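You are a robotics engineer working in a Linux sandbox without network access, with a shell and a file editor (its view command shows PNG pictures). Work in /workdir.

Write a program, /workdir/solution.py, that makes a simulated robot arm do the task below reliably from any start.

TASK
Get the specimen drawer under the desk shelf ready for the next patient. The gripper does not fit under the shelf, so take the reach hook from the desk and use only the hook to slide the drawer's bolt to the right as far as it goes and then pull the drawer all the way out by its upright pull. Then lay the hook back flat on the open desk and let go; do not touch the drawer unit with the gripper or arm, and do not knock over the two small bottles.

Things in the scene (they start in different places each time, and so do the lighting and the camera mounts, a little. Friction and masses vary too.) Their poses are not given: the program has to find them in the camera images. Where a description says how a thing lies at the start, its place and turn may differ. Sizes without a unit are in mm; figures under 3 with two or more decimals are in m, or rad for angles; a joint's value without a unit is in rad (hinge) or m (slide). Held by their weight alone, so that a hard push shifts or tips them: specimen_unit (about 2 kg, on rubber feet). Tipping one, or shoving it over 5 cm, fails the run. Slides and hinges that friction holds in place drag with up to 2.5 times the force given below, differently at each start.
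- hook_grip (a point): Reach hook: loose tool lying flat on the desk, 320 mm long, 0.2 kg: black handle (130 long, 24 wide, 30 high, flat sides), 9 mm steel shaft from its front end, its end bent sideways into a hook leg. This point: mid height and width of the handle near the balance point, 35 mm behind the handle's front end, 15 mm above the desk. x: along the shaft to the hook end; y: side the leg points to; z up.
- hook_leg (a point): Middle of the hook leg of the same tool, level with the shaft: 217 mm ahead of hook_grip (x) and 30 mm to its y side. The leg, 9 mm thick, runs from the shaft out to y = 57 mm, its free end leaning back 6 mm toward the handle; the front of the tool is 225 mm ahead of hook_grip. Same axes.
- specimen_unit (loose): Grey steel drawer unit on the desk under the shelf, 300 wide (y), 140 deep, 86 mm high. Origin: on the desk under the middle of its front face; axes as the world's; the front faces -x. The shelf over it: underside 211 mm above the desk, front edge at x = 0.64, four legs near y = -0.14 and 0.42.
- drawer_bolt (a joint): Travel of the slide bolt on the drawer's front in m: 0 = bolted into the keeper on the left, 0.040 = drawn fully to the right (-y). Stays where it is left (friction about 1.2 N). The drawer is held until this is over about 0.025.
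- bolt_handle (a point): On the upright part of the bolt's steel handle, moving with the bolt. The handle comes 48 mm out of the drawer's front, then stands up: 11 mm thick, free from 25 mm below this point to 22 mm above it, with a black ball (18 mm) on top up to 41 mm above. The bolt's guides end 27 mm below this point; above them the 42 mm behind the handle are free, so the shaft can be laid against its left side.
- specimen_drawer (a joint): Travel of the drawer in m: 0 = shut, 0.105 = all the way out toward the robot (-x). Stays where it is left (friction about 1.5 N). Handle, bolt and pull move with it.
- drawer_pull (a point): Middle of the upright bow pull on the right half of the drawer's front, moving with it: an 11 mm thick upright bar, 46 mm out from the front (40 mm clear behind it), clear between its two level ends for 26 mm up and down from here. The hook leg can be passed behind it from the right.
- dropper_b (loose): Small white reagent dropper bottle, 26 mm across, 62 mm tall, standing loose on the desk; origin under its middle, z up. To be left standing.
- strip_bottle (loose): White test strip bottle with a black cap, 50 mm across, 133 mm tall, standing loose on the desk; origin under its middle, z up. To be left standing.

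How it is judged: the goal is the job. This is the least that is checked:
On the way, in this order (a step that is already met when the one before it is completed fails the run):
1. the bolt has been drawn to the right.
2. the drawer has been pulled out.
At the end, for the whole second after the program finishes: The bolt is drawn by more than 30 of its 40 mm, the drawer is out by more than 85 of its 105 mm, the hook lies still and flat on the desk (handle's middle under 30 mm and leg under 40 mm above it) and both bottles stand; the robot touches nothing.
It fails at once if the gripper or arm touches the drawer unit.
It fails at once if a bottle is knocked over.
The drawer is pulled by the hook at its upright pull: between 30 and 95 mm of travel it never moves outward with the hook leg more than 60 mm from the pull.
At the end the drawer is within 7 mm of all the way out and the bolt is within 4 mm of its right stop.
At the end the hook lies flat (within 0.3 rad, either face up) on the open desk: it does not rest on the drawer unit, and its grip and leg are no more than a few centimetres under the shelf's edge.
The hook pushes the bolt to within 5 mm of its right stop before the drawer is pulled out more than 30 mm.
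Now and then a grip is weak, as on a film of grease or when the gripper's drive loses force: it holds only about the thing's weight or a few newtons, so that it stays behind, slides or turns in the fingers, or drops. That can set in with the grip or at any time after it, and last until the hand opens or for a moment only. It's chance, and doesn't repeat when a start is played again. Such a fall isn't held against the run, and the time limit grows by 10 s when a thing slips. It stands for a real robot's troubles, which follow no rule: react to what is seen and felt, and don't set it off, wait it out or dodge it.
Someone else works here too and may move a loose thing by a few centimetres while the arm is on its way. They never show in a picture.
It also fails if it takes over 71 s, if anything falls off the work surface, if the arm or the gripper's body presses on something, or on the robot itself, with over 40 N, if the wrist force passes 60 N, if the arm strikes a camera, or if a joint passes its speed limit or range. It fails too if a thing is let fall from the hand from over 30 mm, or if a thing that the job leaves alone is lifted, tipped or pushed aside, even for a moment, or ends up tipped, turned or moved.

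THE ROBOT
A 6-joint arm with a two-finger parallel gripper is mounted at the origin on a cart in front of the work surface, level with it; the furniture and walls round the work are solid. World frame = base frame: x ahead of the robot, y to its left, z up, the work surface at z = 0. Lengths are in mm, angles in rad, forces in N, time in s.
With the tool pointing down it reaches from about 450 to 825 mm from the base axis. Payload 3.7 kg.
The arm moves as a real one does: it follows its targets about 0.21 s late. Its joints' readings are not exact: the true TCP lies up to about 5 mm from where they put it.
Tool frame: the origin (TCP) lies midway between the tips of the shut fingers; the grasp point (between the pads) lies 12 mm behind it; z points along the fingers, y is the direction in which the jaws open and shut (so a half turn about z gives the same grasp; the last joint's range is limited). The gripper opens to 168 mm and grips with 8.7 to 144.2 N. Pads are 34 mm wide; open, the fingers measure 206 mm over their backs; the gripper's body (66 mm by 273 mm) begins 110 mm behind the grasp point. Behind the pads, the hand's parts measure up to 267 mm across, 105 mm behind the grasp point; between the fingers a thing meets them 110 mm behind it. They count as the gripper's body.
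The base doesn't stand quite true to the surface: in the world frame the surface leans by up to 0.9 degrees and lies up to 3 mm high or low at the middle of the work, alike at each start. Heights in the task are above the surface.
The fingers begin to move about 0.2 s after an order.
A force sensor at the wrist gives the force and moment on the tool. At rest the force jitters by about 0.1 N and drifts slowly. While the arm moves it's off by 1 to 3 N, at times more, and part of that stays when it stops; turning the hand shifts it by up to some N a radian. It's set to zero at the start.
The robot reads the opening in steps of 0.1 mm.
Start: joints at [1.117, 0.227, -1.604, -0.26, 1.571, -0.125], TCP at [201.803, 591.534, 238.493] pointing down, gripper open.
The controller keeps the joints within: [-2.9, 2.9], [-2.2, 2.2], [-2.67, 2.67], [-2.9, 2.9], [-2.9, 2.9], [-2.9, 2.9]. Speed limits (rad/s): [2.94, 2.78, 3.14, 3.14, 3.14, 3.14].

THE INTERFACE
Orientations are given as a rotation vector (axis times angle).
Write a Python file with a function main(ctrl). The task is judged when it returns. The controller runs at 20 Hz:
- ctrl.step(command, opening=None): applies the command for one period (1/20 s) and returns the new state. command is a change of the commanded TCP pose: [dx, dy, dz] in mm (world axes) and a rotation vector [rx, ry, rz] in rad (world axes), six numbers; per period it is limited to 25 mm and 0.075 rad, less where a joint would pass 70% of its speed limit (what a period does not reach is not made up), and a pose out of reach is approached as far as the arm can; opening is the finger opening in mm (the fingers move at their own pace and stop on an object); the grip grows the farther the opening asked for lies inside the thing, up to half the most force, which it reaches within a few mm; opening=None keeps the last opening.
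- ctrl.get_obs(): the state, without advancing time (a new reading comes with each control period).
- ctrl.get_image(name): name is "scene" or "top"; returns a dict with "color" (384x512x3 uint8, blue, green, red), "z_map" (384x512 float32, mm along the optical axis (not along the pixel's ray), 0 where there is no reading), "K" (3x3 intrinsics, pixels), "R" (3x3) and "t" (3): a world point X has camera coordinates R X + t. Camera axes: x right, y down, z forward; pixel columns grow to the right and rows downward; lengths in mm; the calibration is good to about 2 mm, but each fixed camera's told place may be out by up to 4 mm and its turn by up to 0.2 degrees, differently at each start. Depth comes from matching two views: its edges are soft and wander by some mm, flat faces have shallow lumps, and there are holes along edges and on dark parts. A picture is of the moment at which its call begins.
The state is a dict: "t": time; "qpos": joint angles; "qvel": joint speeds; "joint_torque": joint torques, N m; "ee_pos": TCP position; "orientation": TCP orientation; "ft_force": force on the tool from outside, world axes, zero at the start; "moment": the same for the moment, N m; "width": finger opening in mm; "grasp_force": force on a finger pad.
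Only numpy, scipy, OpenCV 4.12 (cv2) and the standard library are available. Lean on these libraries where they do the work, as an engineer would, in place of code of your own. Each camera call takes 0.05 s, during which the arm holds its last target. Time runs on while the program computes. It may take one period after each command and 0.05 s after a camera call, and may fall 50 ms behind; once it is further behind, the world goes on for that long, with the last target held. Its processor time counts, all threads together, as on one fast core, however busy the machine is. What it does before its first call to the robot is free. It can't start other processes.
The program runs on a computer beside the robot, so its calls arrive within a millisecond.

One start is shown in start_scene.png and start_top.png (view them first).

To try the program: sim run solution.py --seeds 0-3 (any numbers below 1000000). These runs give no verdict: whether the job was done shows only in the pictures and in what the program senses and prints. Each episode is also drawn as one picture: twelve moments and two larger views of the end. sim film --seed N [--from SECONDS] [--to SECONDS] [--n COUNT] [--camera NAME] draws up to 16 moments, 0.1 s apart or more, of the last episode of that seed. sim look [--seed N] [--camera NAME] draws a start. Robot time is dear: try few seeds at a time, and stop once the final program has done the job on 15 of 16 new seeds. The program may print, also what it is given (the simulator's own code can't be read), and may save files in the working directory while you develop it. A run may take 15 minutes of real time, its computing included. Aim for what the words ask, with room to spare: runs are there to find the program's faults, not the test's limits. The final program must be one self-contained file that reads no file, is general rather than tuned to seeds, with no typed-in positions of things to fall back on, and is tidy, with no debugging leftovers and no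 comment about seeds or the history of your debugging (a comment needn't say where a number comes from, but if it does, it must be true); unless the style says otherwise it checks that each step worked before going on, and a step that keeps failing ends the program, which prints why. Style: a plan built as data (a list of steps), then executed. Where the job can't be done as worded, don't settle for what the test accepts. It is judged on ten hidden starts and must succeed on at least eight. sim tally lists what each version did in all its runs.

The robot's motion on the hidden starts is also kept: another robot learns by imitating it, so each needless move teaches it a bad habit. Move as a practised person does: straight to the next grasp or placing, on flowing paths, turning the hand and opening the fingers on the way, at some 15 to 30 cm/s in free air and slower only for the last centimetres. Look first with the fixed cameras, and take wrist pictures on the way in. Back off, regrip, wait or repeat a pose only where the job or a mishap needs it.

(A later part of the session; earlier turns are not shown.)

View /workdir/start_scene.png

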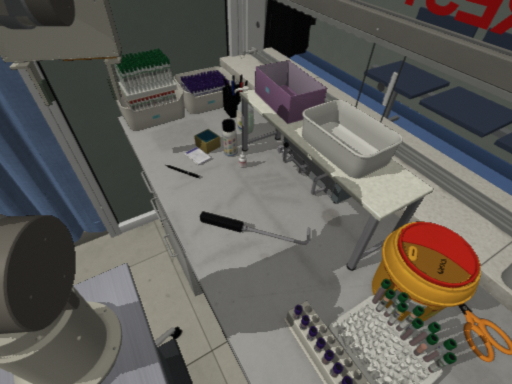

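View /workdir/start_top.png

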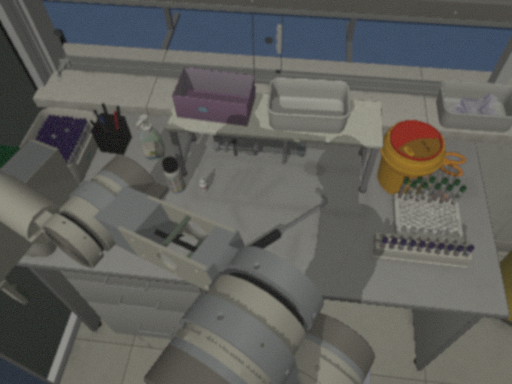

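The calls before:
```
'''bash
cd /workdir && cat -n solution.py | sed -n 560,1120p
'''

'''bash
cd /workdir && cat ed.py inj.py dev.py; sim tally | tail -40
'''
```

```text
   560	        return False
   561	
   562	    def arrive(self, path=(), until=None, within=2.):
   563	        """Follow waypoints and let the arm catch up; True if `until` cut in."""
   564	        if self.follow(path, until):
   565	            return True
   566	        for _ in range(30):
   567	            if travel(self.pose(), self.goal) < within:
   568	                return False
   569	            if self.advance(until):
   570	                return True
   571	        self.sent = self.obs["ee_pos"], Rotation.from_rotvec(self.obs["orientation"])
   572	        self.hold(self.pose())
   573	        raise Failure("the arm did not reach its target")
   574	
   575	    def lift_gauge(self):
   576	        """A reading of the upward force that has come onto the hand since this call."""
   577	        calm = self.latest("ft_force", 6)[:, 2].mean()
   578	        return lambda: self.obs["ft_force"][2] - calm
   579	
   580	    def push_gauge(self, point, direction):
   581	        """A reading of the push that a point, given in the hand's frame, has come to exert.
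   582	
   583	        It is taken from the wrist's moment, which over this lever is far steadier than its force.
   584	        """
   585	        lever = rotation(self.goal) @ (point - [0, 0, WRIST_ABOVE_TCP]) / 1000
   586	        axis = np.cross(lever, direction)
   587	        calm = self.latest("moment", 4).mean(axis=0)
   588	        return lambda: (calm - self.obs["moment"]) @ axis / (axis @ axis)
   589	
   590	
   591	# ---------------------------------------------------------------- the job
   592	
   593	# Hand poses over the handle, around it and at the close; the opening; where the hook then lies.
   594	Grasp = namedtuple("Grasp", "above entry final opening drawn")
   595	
   596	
   597	def grasps(hook):
   598	    """Ways to take the handle, the plainest first.
   599	
   600	    Near the shelf the hand's long body has no room over the handle. The hand then comes down
   601	    off centre with one finger just behind the handle, turned and leaning away from the shelf
   602	    if need be, and draws the hook in as the jaws close. The pad must cover the balance point
   603	    for that, or the hook swings round it.
   604	    """
   605	    along = np.array([np.cos(hook[3]), np.sin(hook[3]), 0])
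   606	    across = np.cross(along, [0, 0, 1])
   607	    across *= -np.copysign(1, across[0])
   608	    grip = place(hook, [BALANCE, 0, 0])[0]
   609	    grip[2] = max(grip[2] - 2, HANDLE_HALF[2]) - TIPS_BELOW_GRIP
   610	    gap = HANDLE_HALF[1] + 11
   611	    skews = (0, .25, -.25, .5, -.5)
   612	    draws = [(0, 0), *product(range(5, 61, 5), skews), (-20, 0), (-40, 0), (-60, 0)]
   613	    holds = [*product(((0, 0), (9, 0), (9, .12), (9, .24)), draws),
   614	             *product(((30, 0), (30, .2)), (draw for draw in draws if 0 <= draw[0] <= 40))]
   615	    for (ahead, lean), (draw, skew) in holds:
   616	        entry = np.r_[grip + ahead * along + draw * across + [0, 0, PAD_HALF * lean], hook[3], lean]
   617	        slide = draw * skew * along
   618	        yield Grasp(shifted(entry, z=55), entry, shifted(entry, *slide),
   619	                    max(OPEN_WIDTH, 2 * (abs(draw) + gap)), shifted(hook, *(draw * across + slide)))
   620	    slants = [(0, .25), (.25, .3), (.45, .4), (.65, .5), (.85, .55), (1.1, .55)]
   621	    for (turn, lean), side, draw, skew in product(slants, (1, -1), range(64, 170, 12), skews[:3]):
   622	        yaw = hook[3] + side * turn
   623	        jaws = np.array([-np.sin(yaw), np.cos(yaw), 0])
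   624	        jaws *= np.sign(jaws @ across)
   625	        far_pad = grip - across * (gap + (PAD_HALF + 20 * lean) * np.sin(turn))
   626	        entry = np.r_[far_pad + jaws * MAX_OPENING / 2 + [0, 0, PAD_HALF * lean],
   627	                      yaw, -lean * np.sign(np.cos(yaw))]
   628	        drag = draw * (across + skew * along)
   629	        yield Grasp(np.r_[place(entry, [0, 0, 60])[0], entry[3:]], entry,
   630	                    np.r_[grip + drag, hook[3], 0], MAX_OPENING, shifted(hook, *drag))
   631	
   632	
   633	class Job:
   634	    """What is known about the scene, and the steps that change it."""
   635	
   636	    def __init__(self, ctrl):
   637	        self.ctrl = ctrl
   638	        self.obstacles = Obstacles()
   639	        self.desk = self.arm = None
   640	        self.hook = None             # pose in which the hook last lay
   641	        self.hook_seen = False       # and it has not been reached for since it was seen there
   642	        self.grip = None             # pose of the hook in the hand
   643	        self.grip_seen = False       # the grip is measured, not just planned
   644	        self.hooked = False          # the leg is behind the pull
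   645	        self.unit = None
   646	        self.bolted = None           # the unit before the bolt was pushed
   647	        self.shut_front = None       # x of the drawer's front before it was pulled
   648	
   649	    # -- looking
   650	
   651	    def look(self):
   652	        return View(self.ctrl.get_image("scene"), self.desk, self.arm.pose())
   653	
   654	    def survey(self):
   655	        image = self.ctrl.get_image("scene")
   656	        self.desk = Desk(image)
   657	        self.arm = Arm(self.ctrl, self.desk)
   658	        view = View(image, self.desk, self.arm.pose())
   659	        self.hook, self.unit = view.find_hook(), view.find_unit(*UNDER_SHELF)
   660	        if self.hook is None:
   661	            raise Failure("the hook is not seen")
   662	        if self.unit is None:
   663	            raise Failure("the drawer's bolt and pull are not seen")
   664	        self.hook_seen = True
   665	        self.obstacles.update(view, self.hook)
   666	
   667	    def update_unit(self, view):
   668	        """Take the shut unit's place from this picture; False if it is not in full view."""
   669	        unit = view.find_unit(*UNDER_SHELF) if self.shut_front is None else None
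   670	        self.unit = unit or self.unit
   671	        return unit is not None
   672	
   673	    def update_drawer(self, view):
   674	        """Take the drawer's travel from the part of its front around the pull."""
   675	        x, y = self.unit.front, self.unit.pull[1]
   676	        front = view.drawer_front((self.shut_front - DRAWER_TRAVEL - 20, x + 45), (y - 35, y + 80))
   677	        if front is not None:
   678	            self.move_drawer(front)
   679	        return front is not None
   680	
   681	    def move_drawer(self, front):
   682	        shift = np.array([front - self.unit.front, 0, 0])
   683	        self.unit = Unit(front, self.unit.bolt + shift, self.unit.pull + shift)
   684	
   685	    def bolt_drawn(self):
   686	        """The bolt's travel since it was first pushed; the pull shows if the whole unit has moved."""
   687	        unit_moved = self.unit.pull[1] - self.bolted.pull[1]
   688	        return self.bolted.bolt[1] - self.unit.bolt[1] + (unit_moved if abs(unit_moved) > 9 else 0)
   689	
   690	    def drawer_out(self):
   691	        return 0. if self.shut_front is None else self.shut_front - self.unit.front
   692	
   693	    def check_grip(self):
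   694	        """Measure where the hook sits in the hand; a shift since the last time is a slip."""
   695	        for _ in range(3):
   696	            view = self.look()
   697	            grip = view.held_hook(self.grip)
   698	            if grip is not None:
   699	                break
   700	            self.arm.wait(2)
   701	        else:
   702	            raise Slip("the hook is not seen in the hand")
   703	        shift = np.linalg.norm(place(grip, LEG) - place(self.grip, LEG))
   704	        allowed = 14 if self.grip_seen else 35
   705	        self.grip, self.grip_seen = grip, True
   706	        if shift > allowed:
   707	            raise Slip(f"the hook's leg shifted {shift:.0f} mm in the hand")
   708	        return view
   709	
   710	    # -- picking the hook up
   711	
   712	    def choose_grasp(self):
   713	        """The first grasp that keeps the margins, or else the one that comes closest to them."""
   714	        slack = self.obstacles.slack
   715	        options = list(grasps(self.hook))
   716	        above, entry, final = (np.array(poses) for poses in list(zip(*options))[:3])
   717	        best, best_slack = None, -7
   718	        possible = in_reach(above) & in_reach(entry) & in_reach(final) & \
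   719	            (np.minimum(slack(entry, BODY_EDGES), slack(final, BODY_EDGES)) > best_slack)
   720	        lying = slack(self.hook, HOOK_BALLS)
   721	        for grasp in (options[index] for index in np.flatnonzero(possible)):
   722	            if lying < -MARGIN and travel(self.hook, grasp.drawn) > 8:
   723	                continue             # the hook touches something and must not be dragged
   724	            least = min(slack(np.linspace(self.hook, grasp.drawn, 6), HOOK_BALLS).min() - min(lying - 3, -8),
   725	                        slack(np.linspace(grasp.above, grasp.entry, 3), hand_balls(grasp.opening)).min(),
   726	                        slack(np.linspace(grasp.entry, grasp.final, 6), hand_balls(OPEN_WIDTH)).min())
   727	            if least >= 0:
   728	                return grasp
   729	            if least > best_slack:
   730	                best, best_slack = grasp, least
   731	        if best is None:
   732	            raise Failure("there is no room to take the handle")
   733	        return best
   734	
   735	    def scene_changed(self, ahead, balls):
   736	        """Look again on the way in: has the hook been moved, or something put in the way?"""
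   737	        view = self.look()
   738	        hook = view.track_hook(self.hook, .2)
   739	        _, contradicted, score = view.hook_evidence(self.hook)
   740	        if hook is None:
   741	            if contradicted > .2:
   742	                raise Failure("the hook is no longer where it was")
   743	            return False             # hidden by the hand
   744	        self.arm.tick()
   745	        self.obstacles.update(view, hook)
   746	        if travel(hook, self.hook) > 7 and view.hook_evidence(hook)[2] > score + .12:
   747	            self.hook = hook
   748	            return True
   749	        return self.obstacles.slack(np.linspace(self.arm.goal, ahead, 12), balls).min() < -12
   750	
   751	    def reach_for_handle(self):
   752	        """Bring the open fingers to just over the handle, planning anew if the scene changes."""
   753	        arm = self.arm
   754	        for _ in range(MAX_TRIES):
   755	            grasp = self.choose_grasp()
   756	            arm.opening, balls = grasp.opening, hand_balls(grasp.opening)
   757	            via, above = self.obstacles.route(arm.goal, grasp.above, balls)
   758	            lower = (above + grasp.entry) / 2
   759	            for pose, speed, ahead in ((via, FAST, above), (above, FAST, lower), (lower, NEAR, grasp.entry)):
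   760	                worth_a_look = travel(arm.goal, pose) > 20
   761	                arm.follow([(pose, speed)])
   762	                if worth_a_look and self.scene_changed(ahead, balls):
   763	                    arm.goal = shifted(arm.goal, z=max(0, above[2] - arm.goal[2]))
   764	                    break
   765	            else:
   766	                return grasp
   767	        raise Failure("the scene keeps changing")
   768	
   769	    def pick_up(self):
   770	        arm = self.arm
   771	        if not self.hook_seen:
   772	            self.let_go()
   773	        self.hook_seen = False
   774	        grasp = self.reach_for_handle()
   775	        lift = arm.lift_gauge()
   776	        if arm.arrive([(grasp.entry, NEAR * .7)], lambda: lift() > 6, within=7):
   777	            arm.hold(shifted(arm.pose(), z=3))
   778	            if arm.goal[2] > grasp.entry[2] + 12:
   779	                raise Failure("a finger came down on something")
   780	        self.draw_in(shifted(grasp.final, z=arm.goal[2] - grasp.entry[2]))
   781	        arm.opening = GRIP_OPENING
   782	        for _ in range(40):
   783	            arm.tick()
   784	            if np.ptp(arm.latest("width", 2)) < .3 and abs(arm.obs["width"] - 2 * HANDLE_HALF[1]) < 3:
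   785	                break
   786	        else:
   787	            if abs(arm.obs["width"] - 2 * HANDLE_HALF[2]) < 1:
   788	                raise HookOnItsSide("the hook lies on its side, and righting it is not provided for")
   789	            raise Failure(f"the fingers closed to {arm.obs['width']:.0f} mm, not on the handle")
   790	        self.grip, self.grip_seen = grip_of(arm.pose(), grasp.drawn), False
   791	        arm.holding = arm.firm = True
   792	        x, y, _ = local(grasp.drawn, self.unit.pull)
   793	        self.hooked = ROD_BEND[0] - 50 < x < ROD_BEND[0] and 0 < y < ROD_END[1] + 8
   794	
   795	    def draw_in(self, final):
   796	        """Move to the final grasp pose with the jaws closing in step."""
   797	        arm = self.arm
   798	        length, wide, narrow = travel(arm.goal, final), arm.opening, 36
   799	
   800	        def close_in_step():
   801	            arm.opening = np.interp(travel(arm.target, final), [0, length], [narrow, wide])
   802	
   803	        if length > 3:
   804	            arm.follow([(final, min(BRISK, length * JAW_SPEED / (wide - narrow)))], close_in_step)
   805	
   806	    # -- working with the hook
   807	
   808	    def hand_for(self, point, target, yaw, pitch=WORK_PITCH):
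   809	        """The hand pose that brings a point of the held hook to a target. Close to the base,
   810	        the hand is tilted further, which moves the wrist out to where the arm can take it."""
   811	        hands = grid([0], [0], [0], [yaw], max(pitch, -self.grip[4]) + np.arange(0, .3, .04))
   812	        hands[:, :3] = target - place(hands, place(self.grip, point))[:, 0]
   813	        return hands[np.argmax(in_reach(hands))]
   814	
   815	    def hook_end(self):
   816	        """The hook's bend and tip at the hand's present goal."""
   817	        return place(held_pose(self.arm.goal, self.grip), [ROD_BEND, ROD_END])
   818	
   819	    def at_unit(self):
   820	        return self.hooked or self.hook_end()[:, 0].max() > self.unit.pull[0] - 15
   821	
   822	    def lift_hook(self):
   823	        """Lift the hook off the desk, or off the part of the unit that it has fallen on."""
   824	        bend, unit = self.hook_end()[0], self.unit
   825	        by_bolt = self.at_unit() and not self.hooked and bend[1] > unit.pull[1]
   826	        rise = (unit.bolt[2] if by_bolt else unit.pull[2] - 8) - bend[2]
   827	        if rise > 6:
   828	            self.arm.follow([(shifted(self.arm.goal, z=rise), BRISK)])
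   829	
   830	    def unhook(self):
   831	        """Take the leg out from behind the pull, to the right."""
   832	        if self.hooked:
   833	            here = self.arm.goal
   834	            aside = self.unit.pull[1] - BAR_RADIUS - 20 - self.hook_end()[1, 1]
   835	            self.arm.follow([(shifted(here, x=5, y=-3), NEAR), (shifted(here, x=6, y=aside), BRISK)])
   836	            self.hooked = False
   837	
   838	    def back_out(self):
   839	        """Bring the hook's end into the free air in front of both bars."""
   840	        self.lift_hook()
   841	        self.unhook()
   842	        if self.at_unit():
   843	            here, ends = self.arm.goal, self.hook_end()
   844	            bend = ends[0] + [self.unit.bolt[0] - 32 - ends[:, 0].max(), 0, 0]
   845	            self.arm.follow([(self.hand_for(ROD_BEND, bend, here[3], here[4]), BRISK)])
   846	
   847	    def route_to(self, goal):
   848	        return [(pose, FAST) for pose in self.obstacles.route(self.arm.goal, goal, held_balls(self.grip))]
   849	
   850	    def slide(self, point, direction, stroke, drag, watch=None):
   851	        """Push a slide along with a point of the hook: was its stop felt, and after how far?
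   852	
   853	        The unit itself gives way at little more than a slide's friction, so the stop is expected
   854	        a stroke from the first touch, crept up to, and known by a rise over the sliding force.
   855	        """
   856	        arm, start = self.arm, self.arm.goal
   857	        push = arm.push_gauge(place(self.grip, point)[0], direction)
   858	        approach, sliding = deque(maxlen=3), []
   859	
   860	        def along(distance):
   861	            return shifted(start, *(distance * direction))
   862	
   863	        def progress(pose):
   864	            return (pose - start)[:3] @ direction
   865	
   866	        def touched():
   867	            approach.append((push(), progress(arm.pose())))
   868	            return push() > drag + 1.4 or (len(approach) == 3 and min(approach)[0] > .6)
   869	
   870	        def stopped():
   871	            force = push()
   872	            if force > drag + 1.4 or (len(sliding) > 3 and force > np.median(sliding[-12:]) + 1.3):
   873	                return True
   874	            sliding.append(force)
   875	            if watch:
   876	                watch(progress(arm.pose()) - touch)
   877	            return False
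   878	
   879	        if not arm.arrive([(along(40), SLOW if stroke > 30 else CREEP * 1.5)], touched):
   880	            raise Failure("the hook met nothing")
   881	        touch = approach[0][1] - 1
   882	        nearly = max(touch + stroke - 12, progress(arm.goal))
   883	        felt = arm.arrive([(along(nearly), NEAR if stroke > 60 else SLOW),
   884	                           (along(max(touch + stroke + 12, nearly)), CREEP)], stopped)
   885	        arm.hold(shifted(arm.pose(), *-direction))
   886	        return felt, progress(arm.pose()) - touch
   887	
   888	    def bolt_yaw(self):
   889	        """How far to angle the hook at the bolt to keep the hand off the bottles on its left."""
   890	        balls = held_balls(self.grip)[:-9]       # the hook's end is meant to come close
   891	        yaws = (0, .12, .24)
   892	        slacks = [self.obstacles.slack(np.array([self.hand_for(ROD_BEND, self.unit.bolt + [depth, 24, 0], yaw)
   893	                                                 for depth in (-42, -10, 25)]), balls).min() for yaw in yaws]
   894	        return yaws[np.argmax(np.minimum(slacks, -4))]
   895	
   896	    def draw_bolt(self):
   897	        arm = self.arm
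   898	
   899	        def by_bolt(depth):
   900	            return self.hand_for(ROD_BEND, self.unit.bolt + [depth, 24, 0], yaw)
   901	
   902	        self.back_out()
   903	        yaw = self.bolt_yaw()
   904	        arm.follow(self.route_to(by_bolt(-42))[:1])
   905	        view = self.look()
   906	        self.update_unit(view)
   907	        self.obstacles.update(view, held_pose(view.hand, self.grip))
   908	        yaw = self.bolt_yaw()
   909	        arm.follow(self.route_to(by_bolt(-42)) + [(by_bolt(6), NEAR)])
   910	        self.update_unit(self.check_grip())
   911	        if travel(arm.goal, by_bolt(6)) > 18:
   912	            arm.hold(arm.pose())
   913	            arm.follow([(by_bolt(-30), BRISK)])
   914	        arm.follow([(by_bolt(25), NEAR)])
   915	        self.bolted = self.bolted or self.unit
   916	        right = np.array([0, -1., 0])
   917	        felt, pushed = self.slide(ROD_BEND, right, BOLT_TRAVEL - self.bolt_drawn(), BOLT_DRAG)
   918	        arm.follow([(shifted(arm.goal, y=8), NEAR)])
   919	        if not self.update_unit(self.look()):
   920	            self.unit = self.unit._replace(bolt=self.unit.bolt + pushed * right)
   921	        if not felt or self.bolt_drawn() < BOLT_TRAVEL - 13:
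   922	            raise Failure(f"the bolt did not reach its stop ({self.bolt_drawn():.0f} mm drawn)")
   923	
   924	    def pull_drawer(self):
   925	        arm = self.arm
   926	        seat = (ROD_BEND + ROD_END) / 2      # where the pull bears on the leg
   927	
   928	        def by_pull(depth, aside):
   929	            return self.hand_for(seat, self.unit.pull + [depth, aside, 0], PULL_YAW, pitch)
   930	
   931	        # One tilt serves for the whole pull, so that the wrist's moment shows only the drawer's drag.
   932	        fully_out = self.unit.pull - [DRAWER_TRAVEL + 5 - self.drawer_out(), 0, 0]
   933	        staging = self.unit.pull - [0 if self.hooked else 38, 56, 0]
   934	        pitch = max(self.hand_for(seat, target, PULL_YAW)[4] for target in (fully_out, staging))
   935	        self.lift_hook()
   936	        if not self.hooked:
   937	            if self.hook_end()[:, 1].max() < self.unit.pull[1] - 15:
   938	                way_in = self.route_to(by_pull(-30, -56))
   939	            else:
   940	                self.back_out()
   941	                way_in = [(by_pull(-38, -30), FAST), (by_pull(-30, -56), BRISK)]
   942	            arm.follow(way_in + [(by_pull(0, -56), NEAR)])
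   943	            self.update_unit(self.check_grip())
   944	            if travel(arm.goal, by_pull(0, -56)) > 15:
   945	                arm.hold(arm.pose())
   946	                arm.follow([(by_pull(-30, -56), BRISK)])
   947	            arm.follow([(by_pull(23, -56), NEAR), (by_pull(23, -44), NEAR)])
   948	            self.hooked = True
   949	        arm.follow([(by_pull(23, 0), NEAR)])
   950	        if self.shut_front is None:
   951	            self.shut_front = self.unit.front
   952	        before, checks = self.drawer_out(), deque((25, 60))
   953	
   954	        def drawer_keeps_up(pulled):
   955	            if checks and pulled > checks[0]:
   956	                checks.popleft()
   957	                if self.update_drawer(self.look()) and before + pulled - self.drawer_out() > 12:
   958	                    self.grip = shifted(self.grip, x=before + pulled - self.drawer_out())
   959	                    raise Slip("the hook slides out of the fingers")
   960	
   961	        felt, pulled = self.slide(seat, np.array([-1., 0, 0]), DRAWER_TRAVEL - before, DRAWER_DRAG,
   962	                                  drawer_keeps_up)
   963	        arm.tick()
   964	        view = self.look()
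   965	        if not self.update_drawer(view):
   966	            self.move_drawer(self.shut_front - before - pulled)
   967	        self.obstacles.update(view, held_pose(view.hand, self.grip))
   968	        if self.drawer_out() < DRAWER_TRAVEL - (7 if felt else 4):
   969	            raise (Failure if felt else Slip)(f"the drawer came out only {self.drawer_out():.0f} mm")
   970	        arm.firm = arm.firm and felt         # at the stop, something else must have given way
   971	
   972	    # -- laying the hook down
   973	
   974	    def resting_place(self):
   975	        """The nearest hand pose that lays the hook flat on free desk, out from under the shelf."""
   976	        here = self.arm.goal
   977	        pitch = np.clip(-self.grip[4], 0, .25)
   978	        in_pads = local(self.grip, np.zeros(3))
   979	        level = np.r_[-rotation([0, 0, 0, 0, -pitch]) @ in_pads, 0, -pitch]
   980	        hands = np.r_[here[:2], HANDLE_HALF[2] + in_pads[2], here[3], pitch] + \
   981	            grid(np.arange(-90, 61, 15), np.arange(-160, 121, 20), [0], np.arange(-1.2, 1.21, .12), [0])
   982	        ends = place(hands, place(level, [ROD_BEND, ROD_END, HANDLE_MID - [HANDLE_HALF[0], 0, 0]]))[..., 0]
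   983	        on_open_desk = ((ends > self.desk.edge + 10) & (ends < SHELF_X - 20)).all(axis=1)
   984	        hands = hands[in_reach(hands) & on_open_desk]
   985	        hands = hands[np.argsort(travel(here, hands) + np.maximum(-hands[:, 1], 0))]     # keep in view
   986	        balls = np.vstack([held_balls(level), finger_balls(OPEN_WIDTH)])
   987	        for batch in np.array_split(hands, len(hands) // 60 + 1):
   988	            free = batch[self.obstacles.slack(batch, balls) > 8]
   989	            if len(free):
   990	                return free[0]
   991	        raise Failure("there is no free place for the hook")
   992	
   993	    def set_down(self):
   994	        arm = self.arm
   995	        if not arm.holding:
   996	            return
   997	        if self.at_unit():
   998	            self.lift_hook()
   999	            self.unhook()
  1000	        if not arm.firm:
  1001	            arm.arrive(within=15)
  1002	            grip = self.look().held_hook(self.grip)
  1003	            self.grip = self.grip if grip is None else grip
  1004	        if self.at_unit() and self.hook_end()[0, 1] > self.unit.pull[1]:
  1005	            self.back_out()
  1006	        rest = self.resting_place()
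  1007	        arm.follow(self.route_to(shifted(rest, z=np.clip(travel(arm.goal, rest), 8, 20))))
  1008	        lift = arm.lift_gauge()
  1009	        eased = min(arm.obs["width"], 2 * HANDLE_HALF[1]) - EASED_SQUEEZE
  1010	
  1011	        def down():
  1012	            height = arm.pose()[2] - rest[2]
  1013	            if height > 28:
  1014	                return False
  1015	            # The desk is hard and the arm stiff: with the grip eased, the handle can yield in the pads.
  1016	            arm.firm, arm.opening = False, eased
  1017	            return lift() > (2.5 if height < 10 else 8) or arm.latest("grasp_force", 3).max() < .2
  1018	
  1019	        if not arm.arrive([(shifted(rest, z=5), NEAR * .6), (shifted(rest, z=-8), CREEP * .7)], down):
  1020	            raise Failure("the desk was not felt under the hook")
  1021	        arm.hold(arm.pose())
  1022	        arm.holding = False
  1023	
  1024	    def let_go(self):
  1025	        """Open the fingers, lift the hand off and see where the hook lies."""
  1026	        arm = self.arm
  1027	        arm.opening, self.hooked = max(OPEN_WIDTH, arm.obs["width"]), False
  1028	        for _ in range(15):
  1029	            if arm.obs["width"] > 2 * HANDLE_HALF[1] + 3:
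  1030	                break
  1031	            arm.tick()
  1032	        if self.grip is not None:
  1033	            x, y, _, yaw, _ = held_pose(arm.pose(), self.grip)
  1034	            self.hook, self.grip = np.array([x, y, HANDLE_HALF[2], yaw, 0]), None
  1035	        up = np.r_[arm.goal[:2], max(arm.goal[2], 80), arm.goal[3:]]
  1036	        arm.arrive([(up, BRISK)], within=12)
  1037	        view = self.look()
  1038	        hook = view.track_hook(self.hook, .3)
  1039	        if hook is None:
  1040	            arm.arrive([(np.r_[np.clip(up[0], 430, 470), up[1] + 40, 190, up[3] / 2, 0], FAST)], within=12)
  1041	            view = self.look()
  1042	            hook = view.find_hook()
  1043	        if hook is None:
  1044	            raise Failure("the hook is not seen lying with its leg to the left")
  1045	        self.hook, self.hook_seen = hook, True
  1046	        self.obstacles.update(view, hook)
  1047	        if self.shut_front is None:
  1048	            self.update_unit(view)
  1049	        else:
  1050	            self.update_drawer(view)
  1051	
  1052	    def check_result(self):
  1053	        if self.drawer_out() < DRAWER_TRAVEL - 8:
  1054	            raise DrawerShort(f"the drawer is out only {self.drawer_out():.0f} mm")
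  1055	        grip, leg = place(self.hook, [[0, 0, 0], LEG])
  1056	        if max(grip[2], leg[2]) > HANDLE_HALF[2] + 9 or max(grip[0], leg[0]) > SHELF_X + 5 or \
  1057	                self.obstacles.slack(self.hook, HOOK_BALLS) < 3 - MARGIN:
  1058	            raise HookAstray("the hook does not lie flat on the open desk")
  1059	
  1060	    def halt(self, failure):
  1061	        """Stop where a step went wrong. After a slip the grip is no longer trusted."""
  1062	        if self.arm is not None:
  1063	            self.arm.hold(self.arm.target)
  1064	            self.arm.firm = self.arm.firm and not isinstance(failure, Slip)
  1065	
  1066	
  1067	# ---------------------------------------------------------------- the plan
  1068	
  1069	# Each action checks its own result. When it fails, the steps listed for that kind of failure
  1070	# are carried out, and then the step is tried again.
  1071	Step = namedtuple("Step", "name action remedies")
  1072	
  1073	
  1074	def build_plan():
  1075	    pick_up = Step("pick up the hook", Job.pick_up, {})
  1076	    set_down = Step("lay the hook down", Job.set_down, {})
  1077	    let_go = Step("let go of the hook", Job.let_go, {})
  1078	    regrip = {Slip: [set_down, let_go, pick_up]}
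  1079	    pull_drawer = Step("pull the drawer out", Job.pull_drawer, regrip)
  1080	    return [
  1081	        Step("find the hook and the drawer", Job.survey, {}),
  1082	        pick_up,
  1083	        Step("draw the bolt", Job.draw_bolt, regrip),
  1084	        pull_drawer,
  1085	        set_down,
  1086	        let_go,
  1087	        Step("check the result", Job.check_result, {HookAstray: [pick_up, set_down, let_go],
  1088	                                                    DrawerShort: [pick_up, pull_drawer, set_down, let_go]}),
  1089	    ]
  1090	
  1091	
  1092	def execute(plan, job):
  1093	    steps, failures = deque(plan), Counter()
  1094	    while steps:
  1095	        step = steps.popleft()
  1096	        try:
  1097	            step.action(job)
  1098	        except HookOnItsSide as reason:
  1099	            print(f"Stopped: could not {step.name}: {reason}.")
  1100	            return
  1101	        except Failure as failure:
  1102	            job.halt(failure)
  1103	            failures[step.name] += 1
  1104	            if failures[step.name] == MAX_TRIES:
  1105	                print(f"Stopped: could not {step.name}: {failure}.")
  1106	                return
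  1107	            print(f"Trying again to {step.name}: {failure}.")
  1108	            steps.extendleft(reversed([*step.remedies.get(type(failure), []), step]))
  1109	    print(f"Done: bolt pushed {job.bolt_drawn():.0f} mm to its stop, drawer out {job.drawer_out():.0f} mm.")
  1110	
  1111	
  1112	def main(ctrl):
  1113	    execute(build_plan(), Job(ctrl))
```

```text
def rep(*pairs):
    s=open('solution.py').read()
    for a,b in zip(pairs[::2],pairs[1::2]):
        assert s.count(a)==1,(s.count(a),a)
        s=s.replace(a,b)
    open('solution.py','w').write(s)
def between(a,b,new):
    s=open('solution.py').read();i=s.index(a);j=s.index(b,i) if b else len(s)
    open('solution.py','w').write(s[:i]+new+s[j:])
import sys;sys.path.insert(0,'/workdir')
import dev,numpy as np,solution as S
# scenario picked from the camera position so that parallel seeds get different ones
TABLE={7242:('weak','late'),4653:('weak','late'),27121:('weak','bolt'),13237:('drop','cross')}
J=[]
oi=S.Job.__init__
def ni(s,c):oi(s,c);J.append(s)
S.Job.__init__=ni
class Inj(dev.Rec):
    t0=None;over=False
    def step(s,c,w=None):
        kind,when=TABLE.get(int(s.I[0][1]['t'][0]*1000)%100000,(None,None));j=J[0];a=j.arm;p=a.pose()
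        if s.t0 is None and a.holding:
            go={'lift':p[2]>20,'carry':p[2]>55,'bolt':j.bolted is not None and p[1]<j.unit.bolt[1]-5,'cross':j.bolted is not None and p[3]<-.1,
                'pull':j.shut_front is not None and p[0]<455,'late':j.shut_front is not None and j.hooked and p[0]+j.grip[0]+220<j.shut_front-46+10-96,'lay':j.shut_front is not None and not j.hooked and p[0]<430,None:False}[when]
            if go:s.t0=a.obs['t'];print('INJECT',kind,when,s.t0)
        if s.t0 is not None and kind=='drop' and a.obs['t']<s.t0+.3:w=26
        o=super().step(c,w)
        if s.t0 is not None and kind=='weak' and not s.over:
            if o['width']>27:s.over=True
            o=dict(o,grasp_force=min(o['grasp_force'],3.))
        return o
def main(ctrl):dev.main(ctrl,Inj)
import pickle,time,sys,numpy as np,traceback
sys.path.insert(0,'/workdir')
import solution as S
np.set_printoptions(precision=2,suppress=True,linewidth=220)
class Rec:
    def __init__(s,c):s.c=c;s.L=[];s.I=[]
    def get_obs(s):return s.c.get_obs()
    def get_image(s,n):
        o=s.c.get_obs();i=s.c.get_image(n);s.I.append((o,i));return i
    def step(s,c,w=None):
        o=s.c.step(c,w);s.L.append(dict(o,cmd=c,w=w));return o
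def trace(cls,name,f):
    o=getattr(cls,name)
    def g(self,*a,**k):
        t=time.process_time();r=o(self,*a,**k);print('  %.2f'%(REC.L[-1]['t'] if REC.L else 0),name,f(self,a,r),'%.0fms'%((time.process_time()-t)*1e3));return r
    setattr(cls,name,g)
for n in('held_hook','track_hook','find_hook','find_unit'):trace(S.View,n,lambda s,a,r:r if r is None or not hasattr(r,'front') else (round(float(r.front),1),r.bolt,r.pull))
trace(S.Job,'choose_grasp',lambda s,a,r:(r.entry,r.final,r.opening))
trace(S.Job,'resting_place',lambda s,a,r:r)
trace(S.Job,'update_drawer',lambda s,a,r:(r,s.drawer_out()))
trace(S.Obstacles,'route',lambda s,a,r:r[0]-(a[0]+a[1])/2)
trace(S.Job,'slide',lambda s,a,r:(r,a[2],s.arm.goal))
def main(ctrl,wrap=Rec):
    global REC
    REC=wrap(ctrl)
    try:S.main(REC)
    except Exception:traceback.print_exc(file=sys.stdout)
    name='log_%d.pkl'%(int(REC.I[0][1]['t'][0]*1000)%100000);print(name)
    pickle.dump((REC.L,REC.I),open('logs/'+name,'wb'))
version 1, grab.py: 6 runs, on seeds 0-5; peak wrist force 0 N, highest fall 0 mm
version 2, probe.py: 1 runs, on seeds 0; peak wrist force 1 N, highest fall 0 mm
version 3, grab.py: 14 runs, on seeds 6-19; peak wrist force 0 N, highest fall 0 mm
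version 4, dev.py: 3 runs, on seeds 0; peak wrist force 58 N, highest fall 0 mm
version 5, dev.py: 1 runs, on seeds 0; peak wrist force 8 N, highest fall 0 mm
version 6, dev.py: 23 runs, on seeds 0-19,106,111; peak wrist force 35 N, highest fall 0 mm
version 7, inj.py: 7 runs, on seeds 0-4,7,10; peak wrist force 27 N, highest fall 40 mm
version 8, solution.py: 16 runs, on seeds 100-115; peak wrist force 26 N, highest fall 0 mm
version 9, inj.py: 5 runs, on seeds 1,8,10,106,111; peak wrist force 26 N, highest fall 37 mm
The program as it stands hasn't run.
```

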